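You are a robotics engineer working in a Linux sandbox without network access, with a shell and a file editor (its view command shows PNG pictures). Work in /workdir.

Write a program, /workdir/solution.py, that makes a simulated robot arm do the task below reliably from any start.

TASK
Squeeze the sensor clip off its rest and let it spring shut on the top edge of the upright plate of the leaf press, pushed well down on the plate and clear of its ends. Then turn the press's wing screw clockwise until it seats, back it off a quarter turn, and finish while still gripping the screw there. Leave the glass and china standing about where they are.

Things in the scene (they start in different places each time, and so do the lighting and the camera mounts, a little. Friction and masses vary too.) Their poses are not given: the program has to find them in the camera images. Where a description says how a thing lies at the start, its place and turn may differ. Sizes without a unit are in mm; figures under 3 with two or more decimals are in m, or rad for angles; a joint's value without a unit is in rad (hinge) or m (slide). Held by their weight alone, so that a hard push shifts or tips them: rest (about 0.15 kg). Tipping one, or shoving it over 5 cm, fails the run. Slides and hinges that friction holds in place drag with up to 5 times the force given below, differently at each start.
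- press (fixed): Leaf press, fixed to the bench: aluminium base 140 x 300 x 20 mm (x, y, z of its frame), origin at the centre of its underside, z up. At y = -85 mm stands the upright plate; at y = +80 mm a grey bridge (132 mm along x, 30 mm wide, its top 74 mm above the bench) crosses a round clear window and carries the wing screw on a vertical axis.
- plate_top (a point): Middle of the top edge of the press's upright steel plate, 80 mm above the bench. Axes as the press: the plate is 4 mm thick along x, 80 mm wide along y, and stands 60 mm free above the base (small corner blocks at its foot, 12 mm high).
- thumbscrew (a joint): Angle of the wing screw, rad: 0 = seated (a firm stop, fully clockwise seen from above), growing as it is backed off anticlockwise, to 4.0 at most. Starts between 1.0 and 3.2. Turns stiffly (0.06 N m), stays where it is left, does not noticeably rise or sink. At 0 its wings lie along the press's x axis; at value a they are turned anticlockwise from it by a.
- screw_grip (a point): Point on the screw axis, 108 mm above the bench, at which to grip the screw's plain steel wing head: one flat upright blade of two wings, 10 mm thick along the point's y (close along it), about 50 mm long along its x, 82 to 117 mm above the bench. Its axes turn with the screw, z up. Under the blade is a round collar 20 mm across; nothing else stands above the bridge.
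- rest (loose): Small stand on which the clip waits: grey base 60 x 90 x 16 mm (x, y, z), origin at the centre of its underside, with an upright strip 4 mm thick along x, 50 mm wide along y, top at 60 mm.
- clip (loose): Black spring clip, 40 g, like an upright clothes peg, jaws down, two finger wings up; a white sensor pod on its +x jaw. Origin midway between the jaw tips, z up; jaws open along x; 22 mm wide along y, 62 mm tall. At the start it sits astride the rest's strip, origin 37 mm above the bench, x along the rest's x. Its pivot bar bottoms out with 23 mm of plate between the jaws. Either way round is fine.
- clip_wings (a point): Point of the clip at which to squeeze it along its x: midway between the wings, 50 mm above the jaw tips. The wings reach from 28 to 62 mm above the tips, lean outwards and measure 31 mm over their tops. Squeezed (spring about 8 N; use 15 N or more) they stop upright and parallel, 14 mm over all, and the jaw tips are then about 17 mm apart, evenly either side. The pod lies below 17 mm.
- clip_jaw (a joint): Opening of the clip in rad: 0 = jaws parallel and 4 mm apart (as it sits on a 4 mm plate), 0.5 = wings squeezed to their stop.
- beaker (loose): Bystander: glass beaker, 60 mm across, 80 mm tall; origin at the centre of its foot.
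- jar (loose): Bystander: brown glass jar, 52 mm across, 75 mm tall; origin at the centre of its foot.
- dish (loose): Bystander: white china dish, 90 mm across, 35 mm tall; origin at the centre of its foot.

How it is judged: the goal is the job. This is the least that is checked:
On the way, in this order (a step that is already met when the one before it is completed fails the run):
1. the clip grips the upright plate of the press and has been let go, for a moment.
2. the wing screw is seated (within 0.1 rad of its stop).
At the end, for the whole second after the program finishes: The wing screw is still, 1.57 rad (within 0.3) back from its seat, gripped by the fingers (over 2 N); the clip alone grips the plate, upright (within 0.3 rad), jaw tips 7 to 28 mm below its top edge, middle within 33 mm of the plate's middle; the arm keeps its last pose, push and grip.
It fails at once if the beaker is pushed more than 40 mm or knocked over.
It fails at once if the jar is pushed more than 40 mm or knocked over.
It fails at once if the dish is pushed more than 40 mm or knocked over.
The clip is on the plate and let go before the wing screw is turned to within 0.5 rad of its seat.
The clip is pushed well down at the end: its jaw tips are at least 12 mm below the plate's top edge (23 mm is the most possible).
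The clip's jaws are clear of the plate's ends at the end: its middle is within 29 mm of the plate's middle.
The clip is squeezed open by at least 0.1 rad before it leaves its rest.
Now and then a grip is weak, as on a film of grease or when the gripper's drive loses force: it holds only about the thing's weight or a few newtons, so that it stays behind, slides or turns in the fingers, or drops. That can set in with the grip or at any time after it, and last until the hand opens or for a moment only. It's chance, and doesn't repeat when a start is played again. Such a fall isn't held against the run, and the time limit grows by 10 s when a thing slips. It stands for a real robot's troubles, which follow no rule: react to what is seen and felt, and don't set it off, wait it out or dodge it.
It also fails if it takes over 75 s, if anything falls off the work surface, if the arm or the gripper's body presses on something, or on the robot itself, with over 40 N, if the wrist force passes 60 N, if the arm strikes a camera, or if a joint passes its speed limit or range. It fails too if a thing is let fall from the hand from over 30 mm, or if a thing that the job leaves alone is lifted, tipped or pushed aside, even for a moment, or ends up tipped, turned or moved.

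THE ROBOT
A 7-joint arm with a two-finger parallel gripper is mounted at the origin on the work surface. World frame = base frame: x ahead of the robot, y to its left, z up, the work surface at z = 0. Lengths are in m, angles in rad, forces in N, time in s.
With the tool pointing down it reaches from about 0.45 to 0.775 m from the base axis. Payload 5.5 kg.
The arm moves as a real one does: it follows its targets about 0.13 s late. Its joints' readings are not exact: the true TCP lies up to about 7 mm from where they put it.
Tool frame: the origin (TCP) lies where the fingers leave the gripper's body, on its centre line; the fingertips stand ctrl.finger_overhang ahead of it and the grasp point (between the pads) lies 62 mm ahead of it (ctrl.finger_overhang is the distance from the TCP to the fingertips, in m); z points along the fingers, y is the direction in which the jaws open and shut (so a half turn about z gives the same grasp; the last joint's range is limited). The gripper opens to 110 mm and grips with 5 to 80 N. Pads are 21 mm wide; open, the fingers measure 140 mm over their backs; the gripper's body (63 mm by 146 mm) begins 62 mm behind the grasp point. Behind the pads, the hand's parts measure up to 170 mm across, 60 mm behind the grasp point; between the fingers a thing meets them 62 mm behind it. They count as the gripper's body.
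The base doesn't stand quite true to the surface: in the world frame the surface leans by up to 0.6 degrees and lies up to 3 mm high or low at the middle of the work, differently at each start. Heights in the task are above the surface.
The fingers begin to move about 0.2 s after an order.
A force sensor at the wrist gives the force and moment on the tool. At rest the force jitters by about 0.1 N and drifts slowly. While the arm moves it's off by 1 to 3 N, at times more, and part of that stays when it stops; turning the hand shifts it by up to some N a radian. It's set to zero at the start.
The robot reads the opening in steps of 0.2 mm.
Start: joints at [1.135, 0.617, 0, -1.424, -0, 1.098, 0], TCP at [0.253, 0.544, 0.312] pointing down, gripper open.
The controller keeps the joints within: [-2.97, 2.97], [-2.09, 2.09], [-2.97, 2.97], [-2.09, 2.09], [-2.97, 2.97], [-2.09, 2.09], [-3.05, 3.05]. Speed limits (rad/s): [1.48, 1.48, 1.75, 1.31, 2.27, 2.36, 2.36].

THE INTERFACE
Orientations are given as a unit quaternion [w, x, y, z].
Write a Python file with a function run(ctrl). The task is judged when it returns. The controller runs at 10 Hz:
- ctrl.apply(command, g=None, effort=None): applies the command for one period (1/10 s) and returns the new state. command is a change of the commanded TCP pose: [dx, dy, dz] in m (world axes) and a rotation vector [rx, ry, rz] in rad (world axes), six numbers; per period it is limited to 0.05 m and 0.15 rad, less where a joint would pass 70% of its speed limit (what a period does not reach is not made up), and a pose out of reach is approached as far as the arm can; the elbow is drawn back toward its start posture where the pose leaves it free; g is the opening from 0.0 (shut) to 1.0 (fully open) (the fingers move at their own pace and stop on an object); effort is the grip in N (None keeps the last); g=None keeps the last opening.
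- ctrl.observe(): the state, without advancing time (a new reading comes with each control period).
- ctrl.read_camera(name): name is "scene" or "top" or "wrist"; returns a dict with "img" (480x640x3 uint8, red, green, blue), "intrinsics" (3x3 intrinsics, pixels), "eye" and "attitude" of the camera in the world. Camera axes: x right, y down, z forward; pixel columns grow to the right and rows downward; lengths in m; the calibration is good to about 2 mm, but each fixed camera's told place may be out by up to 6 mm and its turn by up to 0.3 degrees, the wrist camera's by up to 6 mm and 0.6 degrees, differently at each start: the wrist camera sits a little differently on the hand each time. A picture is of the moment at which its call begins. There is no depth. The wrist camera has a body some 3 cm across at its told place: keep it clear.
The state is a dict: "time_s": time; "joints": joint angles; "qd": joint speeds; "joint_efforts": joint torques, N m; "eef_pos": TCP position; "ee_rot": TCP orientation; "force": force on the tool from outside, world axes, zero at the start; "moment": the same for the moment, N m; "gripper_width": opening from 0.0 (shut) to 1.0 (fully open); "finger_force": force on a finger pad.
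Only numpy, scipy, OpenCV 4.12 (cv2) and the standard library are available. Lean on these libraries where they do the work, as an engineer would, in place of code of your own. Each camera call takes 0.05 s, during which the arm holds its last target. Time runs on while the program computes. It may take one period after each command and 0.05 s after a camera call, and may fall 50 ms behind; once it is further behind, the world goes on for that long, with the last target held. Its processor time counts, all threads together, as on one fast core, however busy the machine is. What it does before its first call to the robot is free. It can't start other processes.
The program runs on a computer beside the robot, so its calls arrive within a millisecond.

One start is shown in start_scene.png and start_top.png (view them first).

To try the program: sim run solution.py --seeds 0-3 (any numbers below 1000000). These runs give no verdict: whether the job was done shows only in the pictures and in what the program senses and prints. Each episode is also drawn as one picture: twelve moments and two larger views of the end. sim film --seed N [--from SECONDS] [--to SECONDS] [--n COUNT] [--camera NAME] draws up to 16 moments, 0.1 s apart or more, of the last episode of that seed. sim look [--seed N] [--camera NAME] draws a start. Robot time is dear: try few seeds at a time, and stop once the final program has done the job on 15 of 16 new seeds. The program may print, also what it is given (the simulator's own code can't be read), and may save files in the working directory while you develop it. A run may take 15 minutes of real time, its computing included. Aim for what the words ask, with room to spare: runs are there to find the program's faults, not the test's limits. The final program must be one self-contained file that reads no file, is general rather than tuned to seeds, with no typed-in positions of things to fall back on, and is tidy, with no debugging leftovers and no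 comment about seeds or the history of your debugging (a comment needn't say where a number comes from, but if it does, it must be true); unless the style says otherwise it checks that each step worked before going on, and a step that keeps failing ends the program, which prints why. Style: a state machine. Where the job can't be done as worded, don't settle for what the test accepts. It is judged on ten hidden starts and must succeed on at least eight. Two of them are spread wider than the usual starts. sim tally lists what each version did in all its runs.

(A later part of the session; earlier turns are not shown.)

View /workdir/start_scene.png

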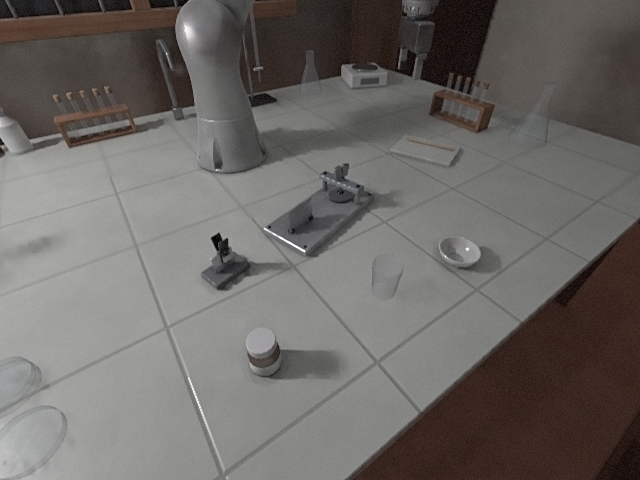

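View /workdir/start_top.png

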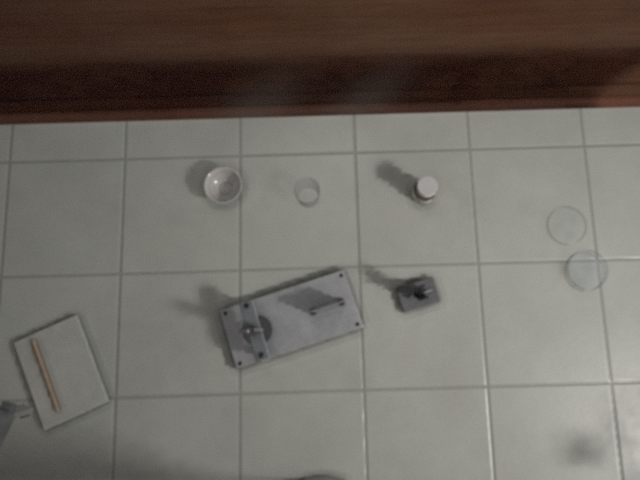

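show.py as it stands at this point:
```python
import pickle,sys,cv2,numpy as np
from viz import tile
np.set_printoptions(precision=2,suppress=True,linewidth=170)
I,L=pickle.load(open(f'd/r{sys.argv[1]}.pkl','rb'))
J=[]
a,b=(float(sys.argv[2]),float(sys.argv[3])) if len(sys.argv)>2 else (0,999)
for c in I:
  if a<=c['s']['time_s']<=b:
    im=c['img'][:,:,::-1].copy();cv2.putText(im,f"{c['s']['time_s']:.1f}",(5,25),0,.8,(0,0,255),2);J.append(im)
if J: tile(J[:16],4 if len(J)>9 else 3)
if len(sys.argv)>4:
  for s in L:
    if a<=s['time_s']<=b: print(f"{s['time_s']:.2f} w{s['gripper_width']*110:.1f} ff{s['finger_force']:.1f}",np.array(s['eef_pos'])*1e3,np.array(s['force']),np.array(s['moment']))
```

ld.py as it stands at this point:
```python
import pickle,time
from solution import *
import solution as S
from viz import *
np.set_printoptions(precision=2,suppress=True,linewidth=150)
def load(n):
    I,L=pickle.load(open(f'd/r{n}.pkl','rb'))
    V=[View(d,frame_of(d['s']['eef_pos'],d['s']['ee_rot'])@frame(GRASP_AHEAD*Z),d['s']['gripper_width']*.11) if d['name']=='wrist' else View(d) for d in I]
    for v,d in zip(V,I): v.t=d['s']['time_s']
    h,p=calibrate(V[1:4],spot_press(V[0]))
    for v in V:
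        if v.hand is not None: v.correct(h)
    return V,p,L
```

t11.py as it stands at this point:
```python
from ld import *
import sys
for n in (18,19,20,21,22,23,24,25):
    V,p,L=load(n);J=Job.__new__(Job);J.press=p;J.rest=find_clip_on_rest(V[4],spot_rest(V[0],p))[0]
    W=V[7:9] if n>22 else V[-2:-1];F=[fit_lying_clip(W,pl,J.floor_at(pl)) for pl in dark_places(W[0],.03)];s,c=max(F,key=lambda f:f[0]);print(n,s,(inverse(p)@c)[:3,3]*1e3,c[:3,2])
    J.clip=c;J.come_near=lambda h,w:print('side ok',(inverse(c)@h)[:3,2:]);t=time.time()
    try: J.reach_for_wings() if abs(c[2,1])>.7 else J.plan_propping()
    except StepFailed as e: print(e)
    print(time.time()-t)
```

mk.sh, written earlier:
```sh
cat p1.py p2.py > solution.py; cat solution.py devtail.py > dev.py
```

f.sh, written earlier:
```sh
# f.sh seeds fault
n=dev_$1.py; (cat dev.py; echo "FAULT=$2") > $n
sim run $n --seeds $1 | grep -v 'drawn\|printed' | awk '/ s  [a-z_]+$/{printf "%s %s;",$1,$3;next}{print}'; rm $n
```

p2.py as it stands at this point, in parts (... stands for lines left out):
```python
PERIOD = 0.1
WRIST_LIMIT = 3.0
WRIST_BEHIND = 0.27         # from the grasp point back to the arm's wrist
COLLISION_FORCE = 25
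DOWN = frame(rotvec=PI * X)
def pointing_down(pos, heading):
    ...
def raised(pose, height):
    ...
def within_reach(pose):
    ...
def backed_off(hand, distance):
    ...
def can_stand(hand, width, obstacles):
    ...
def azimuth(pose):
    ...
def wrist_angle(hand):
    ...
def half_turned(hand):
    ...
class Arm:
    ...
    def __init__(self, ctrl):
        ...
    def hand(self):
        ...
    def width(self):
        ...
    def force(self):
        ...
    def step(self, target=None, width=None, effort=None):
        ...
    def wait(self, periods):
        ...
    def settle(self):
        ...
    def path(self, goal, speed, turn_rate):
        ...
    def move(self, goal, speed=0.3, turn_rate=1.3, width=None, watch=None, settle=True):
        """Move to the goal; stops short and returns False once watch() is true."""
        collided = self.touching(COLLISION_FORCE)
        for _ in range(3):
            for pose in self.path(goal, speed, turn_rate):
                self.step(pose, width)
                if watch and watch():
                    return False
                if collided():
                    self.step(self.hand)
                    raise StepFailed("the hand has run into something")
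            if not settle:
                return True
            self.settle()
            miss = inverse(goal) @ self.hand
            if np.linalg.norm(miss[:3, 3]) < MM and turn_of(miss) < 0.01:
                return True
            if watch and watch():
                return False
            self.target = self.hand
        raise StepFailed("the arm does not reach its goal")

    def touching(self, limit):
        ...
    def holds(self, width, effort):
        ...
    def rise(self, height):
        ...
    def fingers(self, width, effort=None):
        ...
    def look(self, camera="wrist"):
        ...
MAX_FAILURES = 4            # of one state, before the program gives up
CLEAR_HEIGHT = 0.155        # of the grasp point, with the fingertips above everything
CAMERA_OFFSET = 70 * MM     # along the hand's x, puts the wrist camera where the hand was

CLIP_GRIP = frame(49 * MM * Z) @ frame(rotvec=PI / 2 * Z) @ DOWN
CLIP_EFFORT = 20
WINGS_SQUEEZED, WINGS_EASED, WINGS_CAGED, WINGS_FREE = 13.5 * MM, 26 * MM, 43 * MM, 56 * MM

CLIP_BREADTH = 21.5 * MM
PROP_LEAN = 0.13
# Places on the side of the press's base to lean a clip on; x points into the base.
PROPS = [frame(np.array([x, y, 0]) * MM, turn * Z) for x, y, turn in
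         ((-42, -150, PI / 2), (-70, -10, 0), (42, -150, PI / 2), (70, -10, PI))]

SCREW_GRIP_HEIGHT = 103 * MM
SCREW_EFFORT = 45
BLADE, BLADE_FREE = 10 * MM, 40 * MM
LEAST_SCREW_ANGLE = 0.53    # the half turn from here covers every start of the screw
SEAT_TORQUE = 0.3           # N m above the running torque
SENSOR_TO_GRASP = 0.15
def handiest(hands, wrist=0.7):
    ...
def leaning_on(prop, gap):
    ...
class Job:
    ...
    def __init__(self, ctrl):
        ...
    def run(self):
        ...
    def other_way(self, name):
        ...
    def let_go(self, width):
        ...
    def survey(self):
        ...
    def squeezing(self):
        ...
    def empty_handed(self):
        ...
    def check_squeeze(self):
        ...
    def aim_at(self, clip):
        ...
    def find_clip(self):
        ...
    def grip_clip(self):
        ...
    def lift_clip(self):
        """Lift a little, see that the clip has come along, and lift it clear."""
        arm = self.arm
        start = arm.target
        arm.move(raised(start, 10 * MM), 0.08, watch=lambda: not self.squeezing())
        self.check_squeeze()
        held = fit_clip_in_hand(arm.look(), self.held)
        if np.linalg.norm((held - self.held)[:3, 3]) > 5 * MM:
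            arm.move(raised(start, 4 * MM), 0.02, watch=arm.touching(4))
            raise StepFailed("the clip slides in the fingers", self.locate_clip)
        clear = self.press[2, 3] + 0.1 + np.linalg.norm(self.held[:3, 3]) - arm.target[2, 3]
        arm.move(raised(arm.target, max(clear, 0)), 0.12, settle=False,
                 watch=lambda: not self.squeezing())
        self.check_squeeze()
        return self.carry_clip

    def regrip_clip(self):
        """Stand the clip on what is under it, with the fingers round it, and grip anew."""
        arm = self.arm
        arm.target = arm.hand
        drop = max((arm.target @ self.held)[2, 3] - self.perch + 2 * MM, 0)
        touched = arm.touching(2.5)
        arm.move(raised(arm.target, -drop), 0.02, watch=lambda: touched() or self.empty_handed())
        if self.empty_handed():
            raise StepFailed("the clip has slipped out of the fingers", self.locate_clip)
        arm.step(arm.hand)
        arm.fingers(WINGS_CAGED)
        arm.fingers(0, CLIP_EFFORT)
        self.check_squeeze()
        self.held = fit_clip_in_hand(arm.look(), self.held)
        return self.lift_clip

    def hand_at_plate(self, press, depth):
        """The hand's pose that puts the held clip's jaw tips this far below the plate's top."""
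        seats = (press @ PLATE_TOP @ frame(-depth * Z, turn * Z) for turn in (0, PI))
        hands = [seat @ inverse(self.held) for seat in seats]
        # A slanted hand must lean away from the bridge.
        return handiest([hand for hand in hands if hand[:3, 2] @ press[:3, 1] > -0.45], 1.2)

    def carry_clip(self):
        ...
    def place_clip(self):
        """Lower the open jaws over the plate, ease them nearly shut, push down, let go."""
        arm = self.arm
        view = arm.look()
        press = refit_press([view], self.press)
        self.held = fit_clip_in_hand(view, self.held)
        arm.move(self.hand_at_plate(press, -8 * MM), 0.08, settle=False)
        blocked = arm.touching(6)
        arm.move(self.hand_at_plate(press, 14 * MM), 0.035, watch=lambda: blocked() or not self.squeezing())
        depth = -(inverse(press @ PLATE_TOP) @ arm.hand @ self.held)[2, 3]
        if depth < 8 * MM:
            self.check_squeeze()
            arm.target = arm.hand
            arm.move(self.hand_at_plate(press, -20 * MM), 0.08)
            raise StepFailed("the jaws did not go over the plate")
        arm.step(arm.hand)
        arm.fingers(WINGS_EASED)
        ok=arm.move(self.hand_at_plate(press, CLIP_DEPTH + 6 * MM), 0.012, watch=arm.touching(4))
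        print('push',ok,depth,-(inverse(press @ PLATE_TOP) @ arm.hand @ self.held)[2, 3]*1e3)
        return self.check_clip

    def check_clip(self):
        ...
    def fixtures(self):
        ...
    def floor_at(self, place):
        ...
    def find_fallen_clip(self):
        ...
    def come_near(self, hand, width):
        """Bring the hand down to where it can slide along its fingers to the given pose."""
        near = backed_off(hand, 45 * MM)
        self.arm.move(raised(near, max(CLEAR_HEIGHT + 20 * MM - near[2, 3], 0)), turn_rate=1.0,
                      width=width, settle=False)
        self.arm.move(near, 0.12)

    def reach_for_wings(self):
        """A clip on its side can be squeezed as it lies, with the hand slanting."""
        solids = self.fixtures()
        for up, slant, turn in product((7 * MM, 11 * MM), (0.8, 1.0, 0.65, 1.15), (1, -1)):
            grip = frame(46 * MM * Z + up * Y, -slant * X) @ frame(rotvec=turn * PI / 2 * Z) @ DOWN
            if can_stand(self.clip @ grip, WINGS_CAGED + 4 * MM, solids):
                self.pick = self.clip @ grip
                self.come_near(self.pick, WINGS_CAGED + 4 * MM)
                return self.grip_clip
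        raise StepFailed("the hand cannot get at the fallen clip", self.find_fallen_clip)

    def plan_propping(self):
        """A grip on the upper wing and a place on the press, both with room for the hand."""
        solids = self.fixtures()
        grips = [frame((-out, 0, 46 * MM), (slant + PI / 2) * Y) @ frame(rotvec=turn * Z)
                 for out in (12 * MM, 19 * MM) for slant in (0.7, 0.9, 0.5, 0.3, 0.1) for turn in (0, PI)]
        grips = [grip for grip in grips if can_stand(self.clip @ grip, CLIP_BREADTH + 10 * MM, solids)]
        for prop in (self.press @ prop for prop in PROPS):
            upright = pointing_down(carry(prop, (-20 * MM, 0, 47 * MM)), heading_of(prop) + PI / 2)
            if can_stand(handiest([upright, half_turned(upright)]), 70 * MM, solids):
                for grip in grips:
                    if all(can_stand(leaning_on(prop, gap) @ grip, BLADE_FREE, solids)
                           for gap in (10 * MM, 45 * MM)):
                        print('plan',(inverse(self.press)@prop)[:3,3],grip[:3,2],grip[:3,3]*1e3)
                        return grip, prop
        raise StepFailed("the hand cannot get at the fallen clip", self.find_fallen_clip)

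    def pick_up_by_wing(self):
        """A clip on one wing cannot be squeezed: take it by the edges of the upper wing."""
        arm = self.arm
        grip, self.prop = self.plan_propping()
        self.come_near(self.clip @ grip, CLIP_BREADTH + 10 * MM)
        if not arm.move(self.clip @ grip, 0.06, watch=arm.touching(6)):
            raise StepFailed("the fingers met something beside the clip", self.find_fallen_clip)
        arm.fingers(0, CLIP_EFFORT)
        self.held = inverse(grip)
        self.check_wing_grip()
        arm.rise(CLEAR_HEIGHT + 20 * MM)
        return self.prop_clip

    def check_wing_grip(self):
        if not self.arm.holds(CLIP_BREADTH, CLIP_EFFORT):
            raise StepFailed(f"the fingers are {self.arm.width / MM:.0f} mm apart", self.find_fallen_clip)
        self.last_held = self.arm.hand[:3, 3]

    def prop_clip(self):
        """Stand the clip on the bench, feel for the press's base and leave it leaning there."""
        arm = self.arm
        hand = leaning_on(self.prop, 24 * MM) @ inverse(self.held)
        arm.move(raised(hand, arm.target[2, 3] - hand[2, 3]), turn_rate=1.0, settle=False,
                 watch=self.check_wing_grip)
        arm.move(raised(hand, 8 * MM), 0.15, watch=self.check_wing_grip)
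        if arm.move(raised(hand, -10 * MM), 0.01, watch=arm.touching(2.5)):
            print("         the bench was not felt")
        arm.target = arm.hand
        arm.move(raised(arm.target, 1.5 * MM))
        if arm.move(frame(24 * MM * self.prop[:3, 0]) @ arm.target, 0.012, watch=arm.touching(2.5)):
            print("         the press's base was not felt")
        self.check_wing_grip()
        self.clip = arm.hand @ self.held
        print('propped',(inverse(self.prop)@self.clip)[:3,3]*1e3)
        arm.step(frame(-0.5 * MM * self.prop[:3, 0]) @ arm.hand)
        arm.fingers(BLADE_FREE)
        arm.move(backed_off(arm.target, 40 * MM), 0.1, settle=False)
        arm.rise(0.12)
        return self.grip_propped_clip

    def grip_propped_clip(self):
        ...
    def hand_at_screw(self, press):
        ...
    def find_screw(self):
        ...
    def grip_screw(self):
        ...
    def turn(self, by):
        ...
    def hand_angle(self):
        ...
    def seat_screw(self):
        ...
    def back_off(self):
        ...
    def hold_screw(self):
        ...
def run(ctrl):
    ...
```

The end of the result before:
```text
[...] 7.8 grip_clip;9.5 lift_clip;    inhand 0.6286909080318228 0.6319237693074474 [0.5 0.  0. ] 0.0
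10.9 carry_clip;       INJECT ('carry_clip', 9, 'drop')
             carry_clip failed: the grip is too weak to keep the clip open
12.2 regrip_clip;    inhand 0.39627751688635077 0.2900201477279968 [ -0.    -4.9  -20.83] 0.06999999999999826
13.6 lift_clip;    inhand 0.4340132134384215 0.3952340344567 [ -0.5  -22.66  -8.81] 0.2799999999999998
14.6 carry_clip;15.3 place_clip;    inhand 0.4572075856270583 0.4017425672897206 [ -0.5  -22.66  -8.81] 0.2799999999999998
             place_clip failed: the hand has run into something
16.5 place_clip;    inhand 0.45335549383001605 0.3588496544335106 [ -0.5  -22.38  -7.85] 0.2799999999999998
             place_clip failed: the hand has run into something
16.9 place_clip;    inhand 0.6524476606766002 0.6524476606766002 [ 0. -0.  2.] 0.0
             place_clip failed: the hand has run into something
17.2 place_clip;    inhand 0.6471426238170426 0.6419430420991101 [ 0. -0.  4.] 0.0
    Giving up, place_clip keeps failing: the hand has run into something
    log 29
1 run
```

```bash
cd /workdir; python3 show.py 29 11.5 17.6 1; python3 show.py 29 10 18
```

View /workdir/m.png

```text
11.54 w13.5 ff20.0 [ 500.2  -134.73  210.01] [ 1.41  0.12 -0.07] [-0.01  0.06 -0.05]
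11.64 w13.5 ff20.0 [ 518.91 -112.52  210.11] [ 1.45 -0.18 -0.07] [ 0.01  0.08 -0.04]
11.74 w13.5 ff20.0 [536.68 -91.18 210.2 ] [ 1.75  2.61 -0.24] [ 0.09 -0.01 -0.03]
11.84 w13.5 ff20.0 [549.86 -75.09 210.3 ] [ 1.93  1.83 -0.53] [ 0.11 -0.04 -0.02]
11.94 w13.5 ff20.0 [557.14 -66.08 210.25] [2.65 2.57 0.  ] [ 0.14 -0.03 -0.04]
12.04 w36.8 ff0.0 [559.22 -63.54 210.25] [ 1.63  0.75 -0.06] [ 0.03  0.04 -0.02]
12.14 w45.0 ff0.0 [559.65 -63.11 210.28] [1.29 0.53 0.17] [ 0.    0.06 -0.03]
12.24 w46.1 ff0.0 [559.75 -63.   210.3 ] [1.4  0.43 0.01] [ 0.02  0.06 -0.03]
12.34 w46.3 ff0.0 [559.78 -62.98 210.21] [1.37 0.44 0.08] [-0.01  0.06 -0.04]
12.44 w20.4 ff6.2 [559.9  -62.99 209.78] [ 1.27  0.29 11.18] [-0.02  0.08 -0.04]
12.54 w13.5 ff21.3 [560.15 -63.03 209.52] [-0.25  0.62 19.85] [ 0.04  0.48 -0.04]
12.64 w13.5 ff20.5 [560.01 -62.98 209.78] [-0.64  0.83  6.25] [ 0.07  0.48 -0.05]
12.74 w13.3 ff20.0 [559.95 -62.96 209.86] [0.25 1.02 4.36] [ 0.04  0.29 -0.05]
12.84 w35.3 ff0.5 [559.93 -62.97 209.78] [ 0.91  0.74 -0.29] [ 0.01  0.06 -0.04]
12.94 w42.1 ff0.0 [559.93 -62.97 209.79] [1.02 0.47 0.17] [-0.01  0.08 -0.03]
13.04 w42.8 ff0.0 [559.93 -62.97 209.79] [1.42 0.69 0.17] [ 0.    0.05 -0.04]
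13.14 w43.0 ff0.0 [559.93 -62.97 209.79] [1.05 0.7  0.06] [-0.01  0.05 -0.04]
13.24 w43.0 ff0.0 [559.93 -62.97 209.79] [ 1.13  0.49 -0.05] [ 0.    0.06 -0.04]
13.34 w43.0 ff0.0 [559.93 -62.97 209.79] [1.27 0.72 0.04] [-0.    0.05 -0.03]
13.44 w17.3 ff6.7 [560.11 -63.   210.01] [ 0.94  0.55 13.52] [-0.04  0.1  -0.04]
13.54 w13.5 ff20.4 [560.09 -62.99 210.07] [0.31 0.49 9.08] [ 0.01  0.24 -0.05]
13.64 w13.5 ff20.4 [560.08 -62.99 210.07] [0.49 0.52 9.18] [ 0.02  0.26 -0.05]
13.79 w13.5 ff19.9 [560.01 -62.98 210.24] [0.36 0.69 2.15] [ 0.07  0.24 -0.04]
13.89 w13.3 ff19.4 [559.89 -62.96 211.46] [ 0.95  0.54 -0.22] [-0.01  0.07 -0.06]
13.99 w13.3 ff19.4 [559.9  -62.96 214.22] [ 1.32  0.44 -0.35] [ 0.01  0.06 -0.03]
14.09 w13.3 ff19.4 [559.93 -62.97 217.21] [1.37 0.66 0.02] [-0.    0.06 -0.03]
14.19 w13.3 ff19.4 [559.95 -62.97 219.09] [1.36 0.43 0.02] [-0.01  0.07 -0.04]
14.29 w13.3 ff19.4 [559.94 -62.97 219.64] [ 1.45  0.48 -0.21] [ 0.    0.07 -0.05]
14.39 w13.3 ff19.4 [559.92 -62.97 219.75] [ 1.26  0.64 -0.58] [ 0.01  0.07 -0.05]
14.54 w13.3 ff19.4 [559.86 -62.96 220.52] [ 1.31  0.51 -1.43] [-0.01  0.06 -0.04]
14.64 w13.3 ff19.4 [559.88 -62.96 224.43] [ 1.38  0.92 -0.57] [-0.01  0.07 -0.05]
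14.74 w13.3 ff19.4 [559.98 -62.92 228.83] [1.35 0.5  0.94] [-0.01  0.05 -0.05]
14.84 w13.3 ff19.4 [560.08 -62.34 230.35] [1.12 0.22 0.03] [-0.    0.07 -0.05]
14.94 w13.3 ff19.4 [560.29 -61.09 230.76] [ 1.35  0.09 -0.42] [ 0.05  0.04 -0.04]
15.04 w13.3 ff19.4 [560.56 -59.68 230.95] [ 1.25  0.69 -0.38] [ 0.1   0.04 -0.04]
15.14 w13.3 ff19.4 [560.74 -58.78 231.05] [ 1.25  0.86 -0.37] [ 0.12  0.04 -0.05]
15.24 w13.3 ff19.4 [560.78 -58.57 231.08] [ 1.05  0.62 -0.51] [ 0.11  0.04 -0.05]
15.34 w13.3 ff19.4 [560.78 -58.58 231.1 ] [ 1.19  0.55 -0.75] [ 0.11  0.02 -0.03]
15.49 w13.3 ff19.4 [560.81 -58.57 230.82] [ 1.16  0.48 -0.08] [ 0.12  0.02 -0.04]
15.59 w13.3 ff19.4 [560.76 -58.58 229.07] [ 1.22  0.74 -0.13] [ 0.1   0.03 -0.05]
15.69 w13.3 ff19.4 [560.64 -58.55 225.67] [ 1.03  0.53 -0.13] [ 0.13  0.03 -0.04]
15.79 w13.3 ff19.4 [560.48 -58.52 222.02] [ 1.23  0.74 -0.7 ] [ 0.11  0.03 -0.04]
15.89 w13.3 ff19.4 [560.39 -58.51 219.57] [ 1.02  0.55 -0.73] [ 0.1   0.03 -0.03]
15.99 w13.3 ff19.4 [560.4  -58.52 218.  ] [ 1.04  0.48 -0.29] [ 0.11  0.02 -0.05]
16.09 w13.3 ff19.4 [560.41 -58.54 215.98] [1.31 0.79 0.01] [ 0.11  0.02 -0.05]
16.19 w13.3 ff19.4 [560.4  -58.56 213.18] [ 1.28  0.4  -0.11] [ 0.12  0.04 -0.04]
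16.29 w13.3 ff20.3 [560.42 -58.59 210.14] [ 0.55 -0.88 17.  ] [-0.43  0.11 -0.04]
16.39 w13.5 ff22.9 [561.29 -58.87 209.07] [ 0.85 -1.11 44.14] [-0.8   0.34 -0.04]
16.49 w13.5 ff23.0 [561.39 -58.87 209.02] [ 0.05 -0.56 44.99] [-0.78  0.41 -0.05]
16.64 w13.8 ff24.0 [562.24 -58.98 207.48] [ 0.67 -0.1  48.81] [-0.64  0.39 -0.06]
16.74 w13.8 ff21.8 [562.16 -57.95 207.85] [ 0.56  1.42 24.76] [ 0.13  0.34 -0.05]
16.84 w13.7 ff19.2 [561.78 -55.74 208.97] [ 0.8  -0.33 -1.07] [ 0.18  0.04 -0.05]
16.94 w13.7 ff19.2 [562.16 -53.18 210.24] [1.98 3.52 1.28] [ 0.36 -0.01 -0.04]
17.09 w13.8 ff23.0 [562.55 -55.52 207.41] [ 0.3  -0.53 40.52] [-0.89  0.54 -0.07]
17.19 w13.8 ff23.4 [562.77 -55.16 207.24] [ 0.12  1.5  44.87] [-0.9   0.62 -0.08]
17.34 w14.2 ff23.7 [563.46 -55.53 205.81] [ 0.63  0.74 45.16] [-0.83  0.47 -0.06]
17.44 w14.2 ff20.7 [563.17 -54.54 206.34] [ 0.26  1.87 13.8 ] [ 0.31  0.32 -0.08]
17.54 w14.0 ff20.0 [563.04 -52.93 206.83] [ 1.39  1.84 16.21] [-0.31  0.1  -0.04]
```

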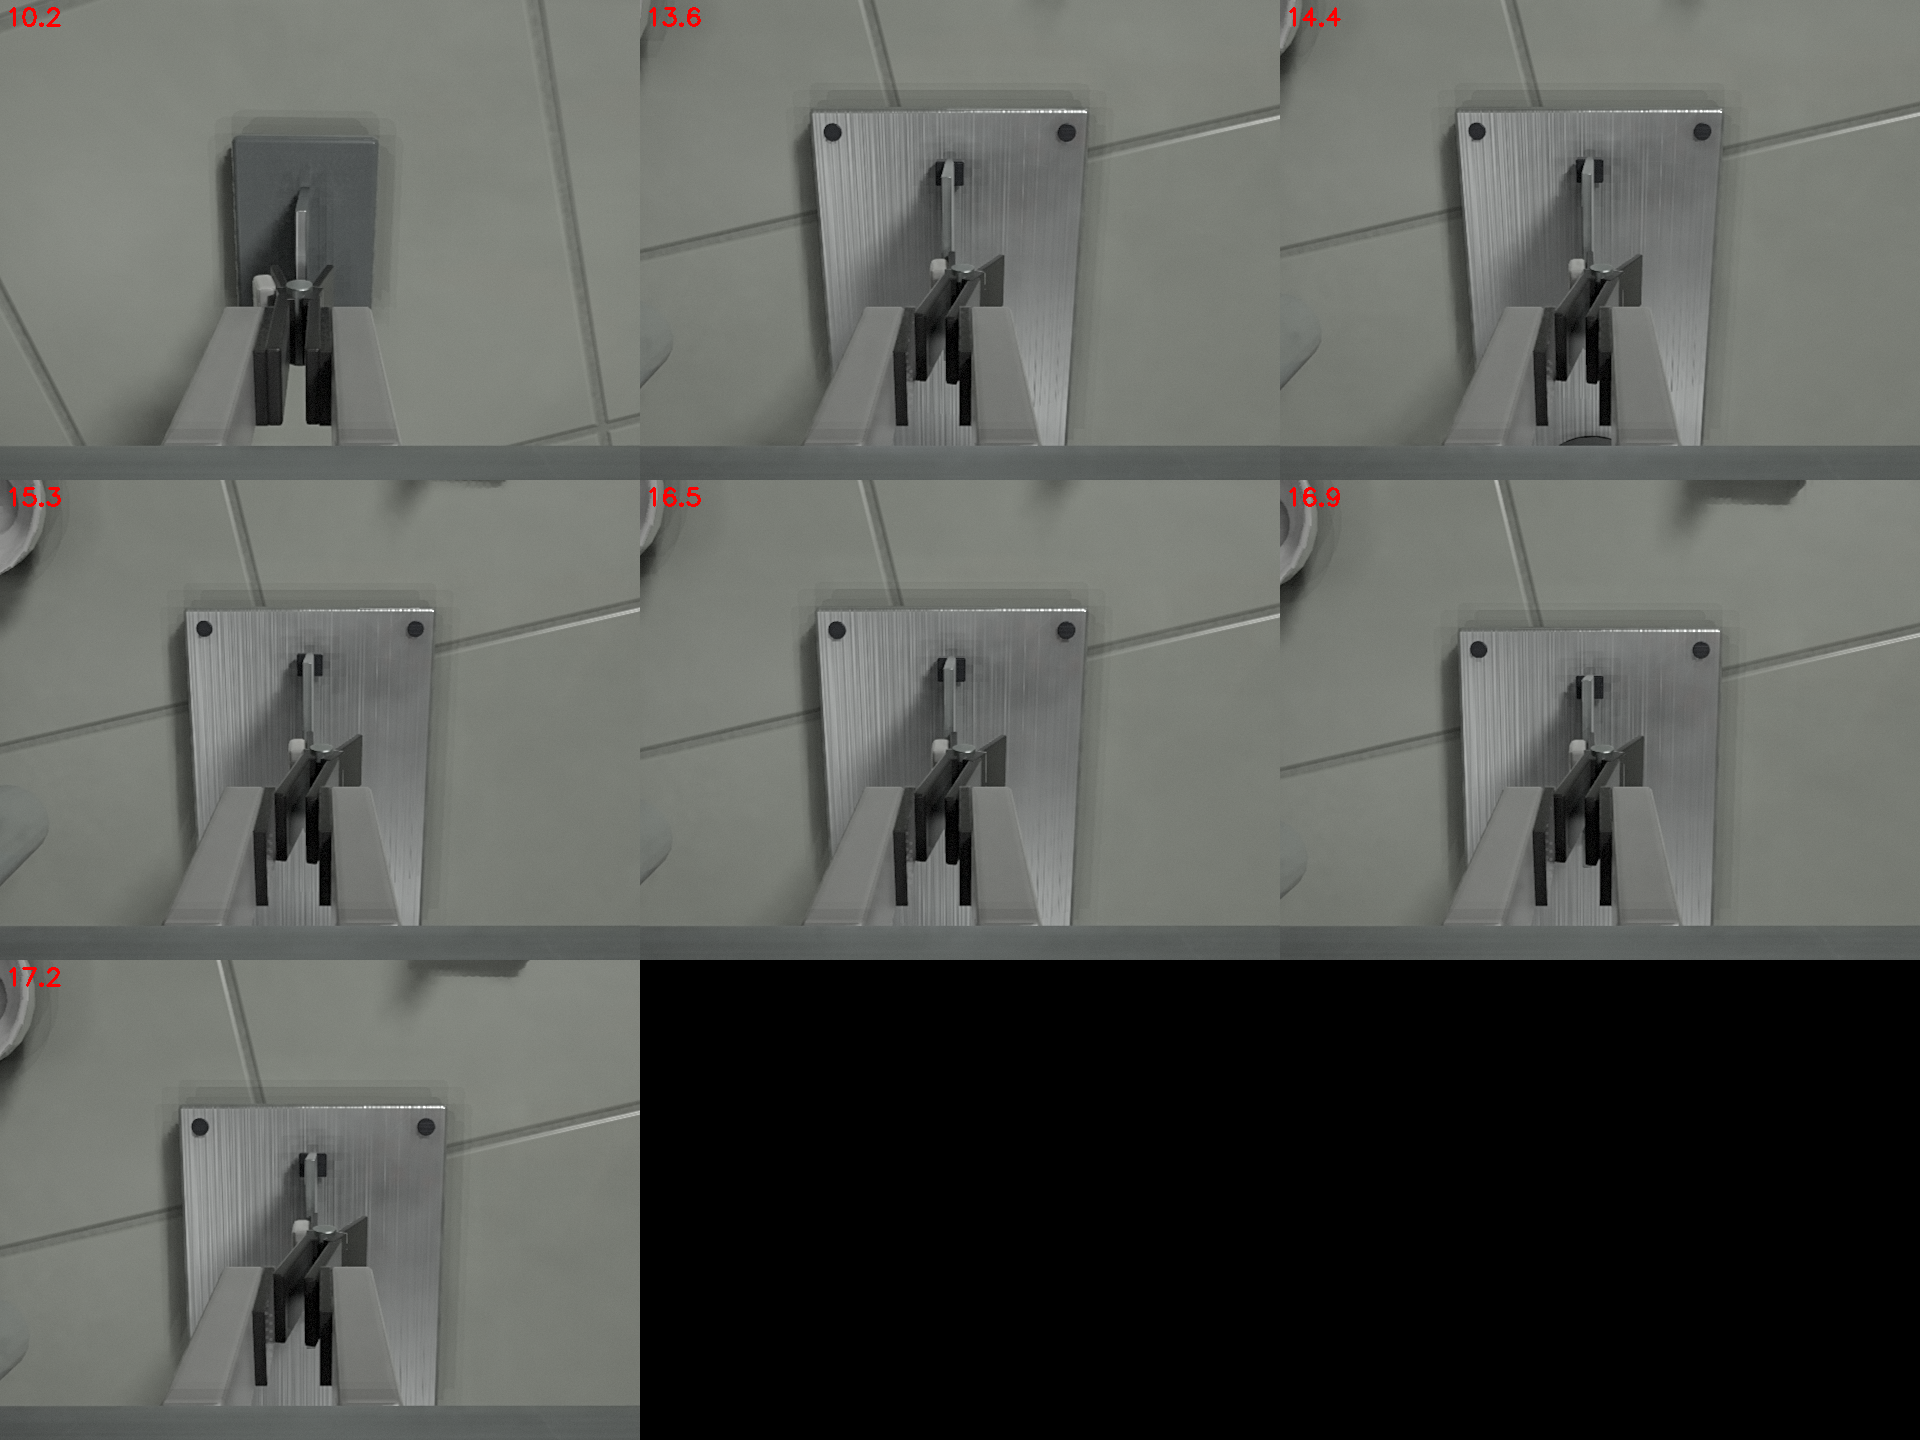

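```bash
cd /workdir; python3 - <<'E'
s=open('p2.py').read()
s=s.replace("        collided = self.touching(COLLISION_FORCE)\n","        limit = np.linalg.norm(self.force) + COLLISION_FORCE\n")
s=s.replace('''                if watch and watch():
                    return False
                if collided():
                    self.step(self.hand)
''','''                if watch and watch():
                    self.step(self.hand)
                    return False
                if np.linalg.norm(self.force) > limit:
                    self.step(self.hand)
''')
s=s.replace('''            if watch and watch():
                return False
            self.target = self.hand
''','''            if watch and watch():
                self.step(self.hand)
                return False
            self.target = self.hand
''')
a=s.index("    def regrip_clip(");b=s.index("    def hand_at_plate(")
s=s[:a]+'''    def regrip_clip(self):
        """Stand the clip on what is under it, with the fingers round it, and grip anew."""
        arm = self.arm
        self.held = inverse(self.pick) @ self.clip
        low = raised(arm.hand, min(self.perch - (arm.hand @ self.held)[2, 3], 0))
        touched = arm.touching(2.5)
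        arm.move(low, 0.02, watch=lambda: touched() or self.empty_handed())
        if self.empty_handed():
            raise StepFailed("the clip has slipped out of the fingers", self.locate_clip)
        arm.fingers(WINGS_CAGED)
        arm.move(low, 0.04, watch=arm.touching(4))
        arm.fingers(0, CLIP_EFFORT)
        self.check_squeeze()
        self.held = fit_clip_in_hand(arm.look(), self.held)
        return self.lift_clip

'''+s[b:]
s=s.replace('''            self.check_squeeze()
            arm.target = arm.hand
            arm.move(self.hand_at_plate(press, -20 * MM), 0.08)
            raise StepFailed("the jaws did not go over the plate")
        arm.step(arm.hand)
''','''            self.check_squeeze()
            arm.move(raised(arm.target, 4 * MM))
            raise StepFailed("the jaws did not go over the plate", self.regrip_clip)
''')
s=s.replace("arm.move(self.hand_at_plate(press, 14 * MM), 0.035,","arm.move(self.hand_at_plate(press, 14 * MM), 0.025,")
s=s.replace("self.hand_at_plate(press, -8 * MM), 0.08, settle=False","self.hand_at_plate(press, -6 * MM), 0.06, settle=False")
s=s.replace('''        arm.target = arm.hand
        arm.move(raised(arm.target, 1.5 * MM))
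''','''        arm.move(raised(arm.target, 1.5 * MM))
''')
s=s.replace('''        arm.step(frame(-0.5 * MM * self.prop[:3, 0]) @ arm.hand)
''','')
open('p2.py','w').write(s)
E
sh mk.sh; sh f.sh 12 "[('carry_clip',9,'drop')]"; sh f.sh 11 "[('carry_clip',3,'drop')]";  sh f.sh 16 "[('carry_clip',2,'drop')]"
```

```text
seed 12: ran (65.28 s, 1.98 s of it while the program computed)
  peaks (forces smoothed over 0.04 s; joint_speed as a share of its limit): {'wrist_N': 22.42, 'joint_speed': 0.7}
0.0 survey;4.2 find_clip;    clip 0.72870758868368 [-0.62  0.8   2.88] 0.001977605647797766 [ 0.43 -0.22  0.04]
7.7 grip_clip;9.4 lift_clip;    inhand 0.6332955734338517 0.6376743227051567 [0.5 0.  0. ] 0.0
10.9 carry_clip;       INJECT ('carry_clip', 9, 'drop')
             carry_clip failed: the grip is too weak to keep the clip open
12.2 regrip_clip;             regrip_clip failed: the clip has slipped out of the fingers
12.6 check_clip;             check_clip failed: no clip is seen on the plate
14.9 find_fallen_clip;    lying 0.9059982419667815 [np.float64(0.9624853707708753), np.float64(0.6835202944046617), np.float64(0.5997479338236427)] [ 0.56 -0.07  0.03] [-0.99 -0.    0.13  0.03]
19.6 pick_up_by_wing;    plan [-0.04 -0.15  0.  ] [ 0.76  0.   -0.64] [-12.   0.  46.]
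25.9 prop_clip;    propped [-10.66  -0.2    0.75]
34.7 grip_propped_clip;40.5 grip_clip;41.3 lift_clip;    inhand 0.7134264077638804 0.7500857731405615 [-0.  0. -1.] 0.0
43.0 carry_clip;44.9 place_clip;    inhand 0.6360781075035011 0.66388987271525 [-0.5  0.  -1. ] 0.0
    push False 0.013932614906697352 24.761253244492824
48.4 check_clip;             clip 22 mm deep, -0 mm along, leaning 0.00 rad 0.7996864897322183
51.0 find_screw;55.2 grip_screw;57.2 seat_screw;             seat felt at -0.01 rad, 0.68 N m
61.3 back_off;63.3 hold_screw;    Done: the clip is on the plate and the screw is a quarter turn off its seat.
    log 30
1 run
seed 11: ran (31.32 s, 4.47 s of it while the program computed)
  peaks (forces smoothed over 0.04 s; joint_speed as a share of its limit): {'wrist_N': 9.73, 'joint_speed': 0.65}
0.0 survey;4.2 find_clip;    clip 0.7361193713986899 [-0.12  0.26 -1.86] 0.00844029056849101 [ 0.56 -0.34  0.03]
7.9 grip_clip;9.5 lift_clip;    inhand 0.6350171678769231 0.6350171678769231 [0. 0. 0.] 0.0
11.0 carry_clip;       INJECT ('carry_clip', 3, 'drop')
             carry_clip failed: the clip has dropped on the way
12.1 find_fallen_clip;    lying 0.6882293896696057 [np.float64(0.7717793331780358), np.float64(0.6360140119202062), np.float64(0.39088783244931635)] [ 0.49 -0.25  0.01] [-0.    1.   -0.01  0.01]
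16.9 reach_for_wings;             reach_for_wings failed: the hand cannot get at the fallen clip
16.9 find_fallen_clip;    lying 0.6842366496436497 [np.float64(0.7751293326449354), np.float64(0.6099554918700979), np.float64(0.3937277989765344)] [ 0.49 -0.25  0.01] [ 0.    1.   -0.01  0.01]
20.8 reach_for_wings;             reach_for_wings failed: the hand cannot get at the fallen clip
20.8 find_fallen_clip;    lying 0.6677707018879282 [np.float64(0.7695683349383965), np.float64(0.5976011221144516), np.float64(0.3926702609822972)] [ 0.49 -0.25  0.01] [ 0.01  1.   -0.03  0.01]
25.2 reach_for_wings;             reach_for_wings failed: the hand cannot get at the fallen clip
25.2 find_fallen_clip;    lying 0.6939468873389306 [np.float64(0.7633733704514217), np.float64(0.6073334698315367), np.float64(0.3925113832312911)] [ 0.49 -0.25  0.01] [ 0.    1.   -0.01  0.01]
29.6 reach_for_wings;    Giving up, reach_for_wings keeps failing: the hand cannot get at the fallen clip
    log 31
1 run
seed 16: ran (32.17 s, 3.82 s of it while the program computed)
  peaks (forces smoothed over 0.04 s; joint_speed as a share of its limit): {'wrist_N': 9.75, 'joint_speed': 0.62}
0.0 survey;4.5 find_clip;    clip 0.7872368216194764 [-0.4   0.36  0.44] 0.008068133098255534 [ 0.42 -0.25  0.04]
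8.0 grip_clip;9.7 lift_clip;    inhand 0.7128509126628384 0.7433598999573022 [0. 0. 0.] 0.0
11.1 carry_clip;       INJECT ('carry_clip', 2, 'drop')
             carry_clip failed: the clip has dropped on the way
12.1 find_fallen_clip;    lying 0.6568928465327841 [np.float64(0.7043217166172239), np.float64(0.4120735264600917), np.float64(0.4372079228725941)] [ 0.51 -0.21  0.02] [-0.06  1.    0.05  0.02]
16.9 reach_for_wings;             reach_for_wings failed: the hand cannot get at the fallen clip
16.9 find_fallen_clip;    lying 0.5953932984751298 [np.float64(0.6503195812782383), np.float64(0.41200460858117155), np.float64(0.44681267263956365)] [ 0.51 -0.21  0.02] [-0.05  1.    0.06  0.02]
21.4 reach_for_wings;             reach_for_wings failed: the hand cannot get at the fallen clip
21.4 find_fallen_clip;    lying 0.6276139576761556 [np.float64(0.6594442755463782), np.float64(0.41571027846181424), np.float64(0.4466776227434959)] [ 0.51 -0.21  0.02] [-0.06  1.    0.06  0.02]
26.1 reach_for_wings;             reach_for_wings failed: the hand cannot get at the fallen clip
26.1 find_fallen_clip;    lying 0.655692850899314 [np.float64(0.7109174565970833), np.float64(0.4158630209185405), np.float64(0.4506521363712578)] [ 0.51 -0.21  0.02] [-0.07  1.    0.05  0.02]
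30.6 reach_for_wings;    Giving up, reach_for_wings keeps failing: the hand cannot get at the fallen clip
    log 32
1 run
```

```bash
cd /workdir; python3 - <<'E'
s=open('p2.py').read()
a=s.index("    def reach_for_wings(");b=s.index("    def plan_propping(")
s=s[:a]+'''    def slanted_grip(self, clip):
        """A hand pose with room to squeeze a clip on its side, or None."""
        solids = self.fixtures()
        for up, slant, turn in product((8 * MM, 11 * MM), (0.8, 1.0, 0.65), (1, -1)):
            hand = clip @ frame(46 * MM * Z + up * Y, -slant * X) @ frame(rotvec=turn * PI / 2 * Z) @ DOWN
            if can_stand(hand, WINGS_CAGED + 4 * MM, solids):
                return hand
        return None

    def reach_for_wings(self):
        """A clip on its side can be squeezed as it lies, with the hand slanting."""
        self.pick = self.slanted_grip(self.clip)
        if self.pick is None:
            return self.shift_clip
        self.come_near(self.pick, WINGS_CAGED + 4 * MM)
        return self.grip_clip

    def plan_shift(self):
        """A pinch on one wing, and a pose nearby at which the clip can be squeezed."""
        solids, middle = self.fixtures(), carry(self.clip, 30 * MM * Z)
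        pinches = [frame(CLIP_PIVOT * Z, side * (0.25 - JAW_SHUT / 2) * Y)
                   @ frame(np.array([side * 4.8, 13, 32]) * MM, PI / 2 * X) @ frame(rotvec=turn * PI / 2 * Z)
                   for side, turn in product((1, -1), repeat=2)]
        pinches = [pinch for pinch in pinches if can_stand(self.clip @ pinch, WING_FREE, solids)]
        extent = grid((-18 * MM, 0, 18 * MM), z=np.linspace(-5 * MM, 65 * MM, 6))[:, :3]
        for far, yaw, way in product((40 * MM, 80 * MM), (0, 1, -1), np.arange(8) * PI / 4):
            place = middle + far * np.array([np.cos(way), np.sin(way), 0])
            place[2] += self.floor_at(place) - self.floor_at(middle)
            clip = frame(place, yaw * Z) @ frame(-middle) @ self.clip
            points = carry(clip, extent)
            if (any(abs(self.floor_at(point) - self.floor_at(place)) > 5 * MM for point in points)
                    or any(within(points, solid, 5 * MM).any() for solid in solids[3:])):
                continue
            for pinch in pinches:
                if can_stand(clip @ pinch, WING_FREE, solids) and self.slanted_grip(clip) is not None:
                    print('shift',far,yaw,way)
                    return pinch, clip
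        raise StepFailed("the hand cannot get at the fallen clip", self.find_fallen_clip)

    def shift_clip(self):
        """Move a clip on its side by one wing, away from what leaves the fingers no room."""
        arm = self.arm
        pinch, clip = self.plan_shift()
        self.take(self.clip @ pinch, WING)
        height = max(self.clip[2, 3], clip[2, 3]) + 25 * MM
        for pose in (self.clip, clip):
            arm.move(raised(pose @ pinch, height - pose[2, 3]), 0.12, settle=False)
        self.check_hold(WING)
        arm.move(raised(clip @ pinch, 2 * MM), 0.05, watch=arm.touching(4))
        self.clip, self.perch = clip, clip[2, 3]
        self.let_go(WING_FREE)
        return self.reach_for_wings

'''+s[b:]
s=s.replace('''        self.come_near(self.clip @ grip, CLIP_BREADTH + 10 * MM)
        if not arm.move(self.clip @ grip, 0.06, watch=arm.touching(6)):
            raise StepFailed("the fingers met something beside the clip", self.find_fallen_clip)
        arm.fingers(0, CLIP_EFFORT)
        self.held = inverse(grip)
        self.check_wing_grip()
        arm.rise(CLEAR_HEIGHT + 20 * MM)
        return self.prop_clip

    def check_wing_grip(self):
        if not self.arm.holds(CLIP_BREADTH, CLIP_EFFORT):
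            raise StepFailed(f"the fingers are {self.arm.width / MM:.0f} mm apart", self.find_fallen_clip)
        self.last_held = self.arm.hand[:3, 3]
''','''        self.take(self.clip @ grip, CLIP_BREADTH)
        self.held = inverse(grip)
        self.arm.rise(CLEAR_HEIGHT + 20 * MM)
        return self.prop_clip
''')
s=s.replace('''        arm = self.arm
        grip, self.prop = self.plan_propping()''','''        grip, self.prop = self.plan_propping()''')
s=s.replace('''    def slanted_grip(''','''    def take(self, hand, thickness):
        """Grip a part of the fallen clip that has this thickness."""
        self.come_near(hand, thickness + PLAY)
        if not self.arm.move(hand, 0.06, watch=self.arm.touching(6)):
            raise StepFailed("the fingers met something beside the clip", self.find_fallen_clip)
        self.arm.fingers(0, CLIP_EFFORT)
        self.check_hold(thickness)

    def check_hold(self, thickness):
        if not self.arm.holds(thickness, CLIP_EFFORT):
            raise StepFailed(f"the fingers are {self.arm.width / MM:.0f} mm apart", self.find_fallen_clip)
        self.last_held = self.arm.hand[:3, 3]

    def slanted_grip(''')
s=s.replace("watch=self.check_wing_grip","watch=lambda: self.check_hold(CLIP_BREADTH)").replace("self.check_wing_grip()","self.check_hold(CLIP_BREADTH)")
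s=s.replace("CLIP_BREADTH + 10 * MM","CLIP_BREADTH + PLAY").replace("WING_FREE","WING + PLAY")
s=s.replace("CLIP_BREADTH = 21.5 * MM\n","CLIP_BREADTH, WING = 21.5 * MM, 3 * MM\nPLAY = 9 * MM               # between the fingers and a part of a fallen clip, both sides together\n")
open('p2.py','w').write(s)
E
sh mk.sh; cat > t11.py <<'E'
from ld import *
import sys
for n in (23,25,26,31,32):
    V,p,L=load(n);J=Job.__new__(Job);J.press=p;J.rest=find_clip_on_rest(V[4],spot_rest(V[0],p))[0]
    W=V[7:9];F=[fit_lying_clip(W,pl,J.floor_at(pl)) for pl in dark_places(W[0],.03)];s,c=max(F,key=lambda f:f[0]);print(n,s,(inverse(p)@c)[:3,3]*1e3,c[:3,2])
    J.clip=c;t=time.time();print(J.slanted_grip(c) is not None)
    try: J.plan_shift()
    except StepFailed as e: print(e)
    print(time.time()-t)
    if n>30: tile([overlay(S,v,clip_model(JAW_SHUT),c,r=120,f=2,centre=(0,0,.03)) for v in W],2,f'm{n}.png')
cv2.imwrite('m.png',np.hstack([cv2.imread('m31.png'),cv2.imread('m32.png')]))
E
python3 t11.py
```

View /workdir/m.png

```text
23 0.8372832520011982 [ 122.97 -175.63    6.43] [0.79 0.61 0.  ]
True
shift 0.04 0 0.0
0.07738256454467773
25 0.7630487909314704 [ 106.28 -195.85    9.64] [0.16 0.99 0.01]
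False
shift 0.04 0 0.0
0.07423877716064453
26 0.8427635527280671 [ 106.71 -167.69   10.3 ] [ 0.23  0.97 -0.01]
False
shift 0.04 0 0.0
0.07666182518005371
31 0.6883703375677643 [  98.74 -170.11   11.36] [-1.    0.09 -0.01]
False
shift 0.04 1 0.0
0.14481425285339355
32 0.6595497747603372 [ -70.51 -167.4    15.71] [ 0.85 -0.52  0.03]
False
shift 0.04 0 3.9269908169872414
0.11847066879272461
```

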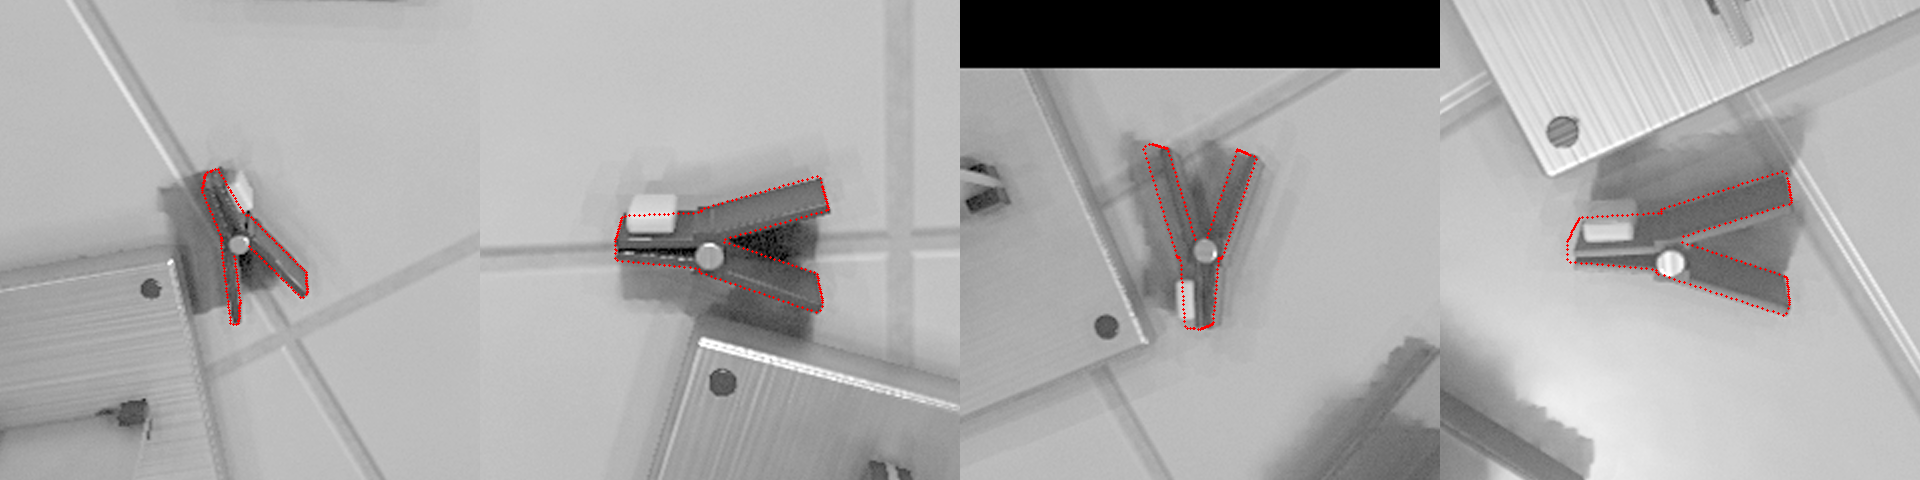

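```bash
cd /workdir; sh f.sh 11 "[('carry_clip',3,'drop')]";  sh f.sh 16 "[('carry_clip',2,'drop')]"
```

```text
seed 11: ran (29.37 s, 4.62 s of it while the program computed)
  peaks (forces smoothed over 0.04 s; joint_speed as a share of its limit): {'wrist_N': 9.74, 'joint_speed': 0.65}
0.0 survey;4.2 find_clip;    clip 0.7385681585362728 [ 0.12  0.2  -2.28] 0.0114165033563629 [ 0.56 -0.34  0.03]
7.8 grip_clip;9.4 lift_clip;    inhand 0.6282240730786671 0.6282240730786671 [0. 0. 0.] 0.0
10.9 carry_clip;       INJECT ('carry_clip', 3, 'drop')
             carry_clip failed: the clip has dropped on the way
12.0 find_fallen_clip;    lying 0.7728717853848317 [np.float64(0.7443109595746795), np.float64(0.6212683869309675), np.float64(0.40277000145623837)] [ 0.48 -0.28  0.01] [-0.03  1.   -0.01  0.01]
16.6 reach_for_wings;16.6 shift_clip;             shift_clip failed: the hand cannot get at the fallen clip
16.6 find_fallen_clip;    lying 0.7740308584760973 [np.float64(0.7518297949369064), np.float64(0.6095724038623758), np.float64(0.38764638161778214)] [ 0.48 -0.28  0.01] [-0.04  1.   -0.01  0.01]
20.2 reach_for_wings;20.2 shift_clip;             shift_clip failed: the hand cannot get at the fallen clip
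20.2 find_fallen_clip;    lying 0.7599778600746191 [np.float64(0.7400671990028463), np.float64(0.6046999462958311), np.float64(0.3960875042407966)] [ 0.48 -0.28  0.  ] [-0.03  1.    0.01  0.  ]
23.8 reach_for_wings;23.8 shift_clip;             shift_clip failed: the hand cannot get at the fallen clip
23.8 find_fallen_clip;    lying 0.7619331861143969 [np.float64(0.7484663398059188), np.float64(0.6005848597649718), np.float64(0.3896982384673993)] [ 0.48 -0.28  0.01] [-0.05  1.   -0.02  0.01]
27.3 reach_for_wings;27.3 shift_clip;    Giving up, shift_clip keeps failing: the hand cannot get at the fallen clip
    log 33
1 run
seed 16: stopped at 75.00 s: out of time (75.0 s, 13.1 s of it while the program computed)
  peaks (forces smoothed over 0.04 s; joint_speed as a share of its limit): {'wrist_N': 9.62, 'joint_speed': 0.64}
0.0 survey;4.5 find_clip;    clip 0.7807470333555847 [-0.46  0.43  0.13] 0.009212386696930301 [ 0.42 -0.25  0.04]
7.9 grip_clip;9.6 lift_clip;    inhand 0.7137214557339654 0.7476848584179605 [0. 0. 0.] 0.0
11.0 carry_clip;       INJECT ('carry_clip', 2, 'drop')
             carry_clip failed: the clip has dropped on the way
12.0 find_fallen_clip;    lying 0.6526089970821761 [np.float64(0.75642576390026), np.float64(0.4105816151308544), np.float64(0.44639621387485356)] [ 0.51 -0.22  0.01] [0.01 1.   0.01 0.01]
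16.8 reach_for_wings;16.8 shift_clip;    shift 0.04 0 3.9269908169872414
25.7 reach_for_wings;28.3 grip_clip;29.9 lift_clip;    inhand 0.5847330696085375 0.4300777984397105 [ 0.5   3.8  -8.64] 0.07000000000000144
             lift_clip failed: the clip slides in the fingers
31.5 find_fallen_clip;    lying 0.4172535952940917 [np.float64(0.5543243797502752), np.float64(0.5209877060007929), np.float64(0.6611604430709168)] [ 0.4  -0.22  0.03] [-0.99 -0.06  0.15  0.03]
             find_fallen_clip failed: no fallen clip is seen
36.5 find_fallen_clip;    lying 0.5985225098998807 [np.float64(0.5565624053423407), np.float64(0.6499532880246756), np.float64(0.5518952305740736)] [ 0.49 -0.25  0.01] [-0.08  1.   -0.03  0.01]
40.1 reach_for_wings;40.1 shift_clip;             shift_clip failed: the hand cannot get at the fallen clip
40.1 find_fallen_clip;    lying 0.4382186295309613 [np.float64(0.5556136063132275), np.float64(0.6253335293282036), np.float64(0.5375016923085267)] [ 0.41 -0.24  0.03] [-1.   -0.03 -0.02  0.03]
             find_fallen_clip failed: no fallen clip is seen
44.6 find_fallen_clip;    lying 0.5692063138685884 [np.float64(0.42279116314870224), np.float64(0.6816212883714137), np.float64(0.43134499778643604)] [ 0.49 -0.24  0.01] [0.06 1.   0.03 0.01]
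50.8 reach_for_wings;54.2 grip_clip;55.8 lift_clip;    inhand 0.6988825391355977 0.5857652318131189 [ 0.5 -0.  -9. ] 1.4901161193847656e-08
             lift_clip failed: the clip slides in the fingers
57.3 find_fallen_clip;    lying 0.5339585103439449 [np.float64(0.478252905852618), np.float64(0.6953311315625482), np.float64(0.4370699629130586)] [ 0.49 -0.24  0.01] [0.03 1.   0.03 0.01]
             find_fallen_clip failed: no fallen clip is seen
63.7 find_fallen_clip;    lying 0.617010787778474 [np.float64(0.5321387725906822), np.float64(0.6225778433120785), np.float64(0.3294184874165633)] [ 0.49 -0.25  0.01] [-0.08  1.    0.    0.01]
67.2 reach_for_wings;67.2 shift_clip;             shift_clip failed: the hand cannot get at the fallen clip
67.2 find_fallen_clip;    lying 0.6177798682414232 [np.float64(0.5497811427962016), np.float64(0.6359264443972524), np.float64(0.3338764004584048)] [ 0.49 -0.25  0.01] [-0.08  1.   -0.    0.01]
71.8 reach_for_wings;71.8 shift_clip;             shift_clip failed: the hand cannot get at the fallen clip
71.8 find_fallen_clip;    log 34
1 run
```

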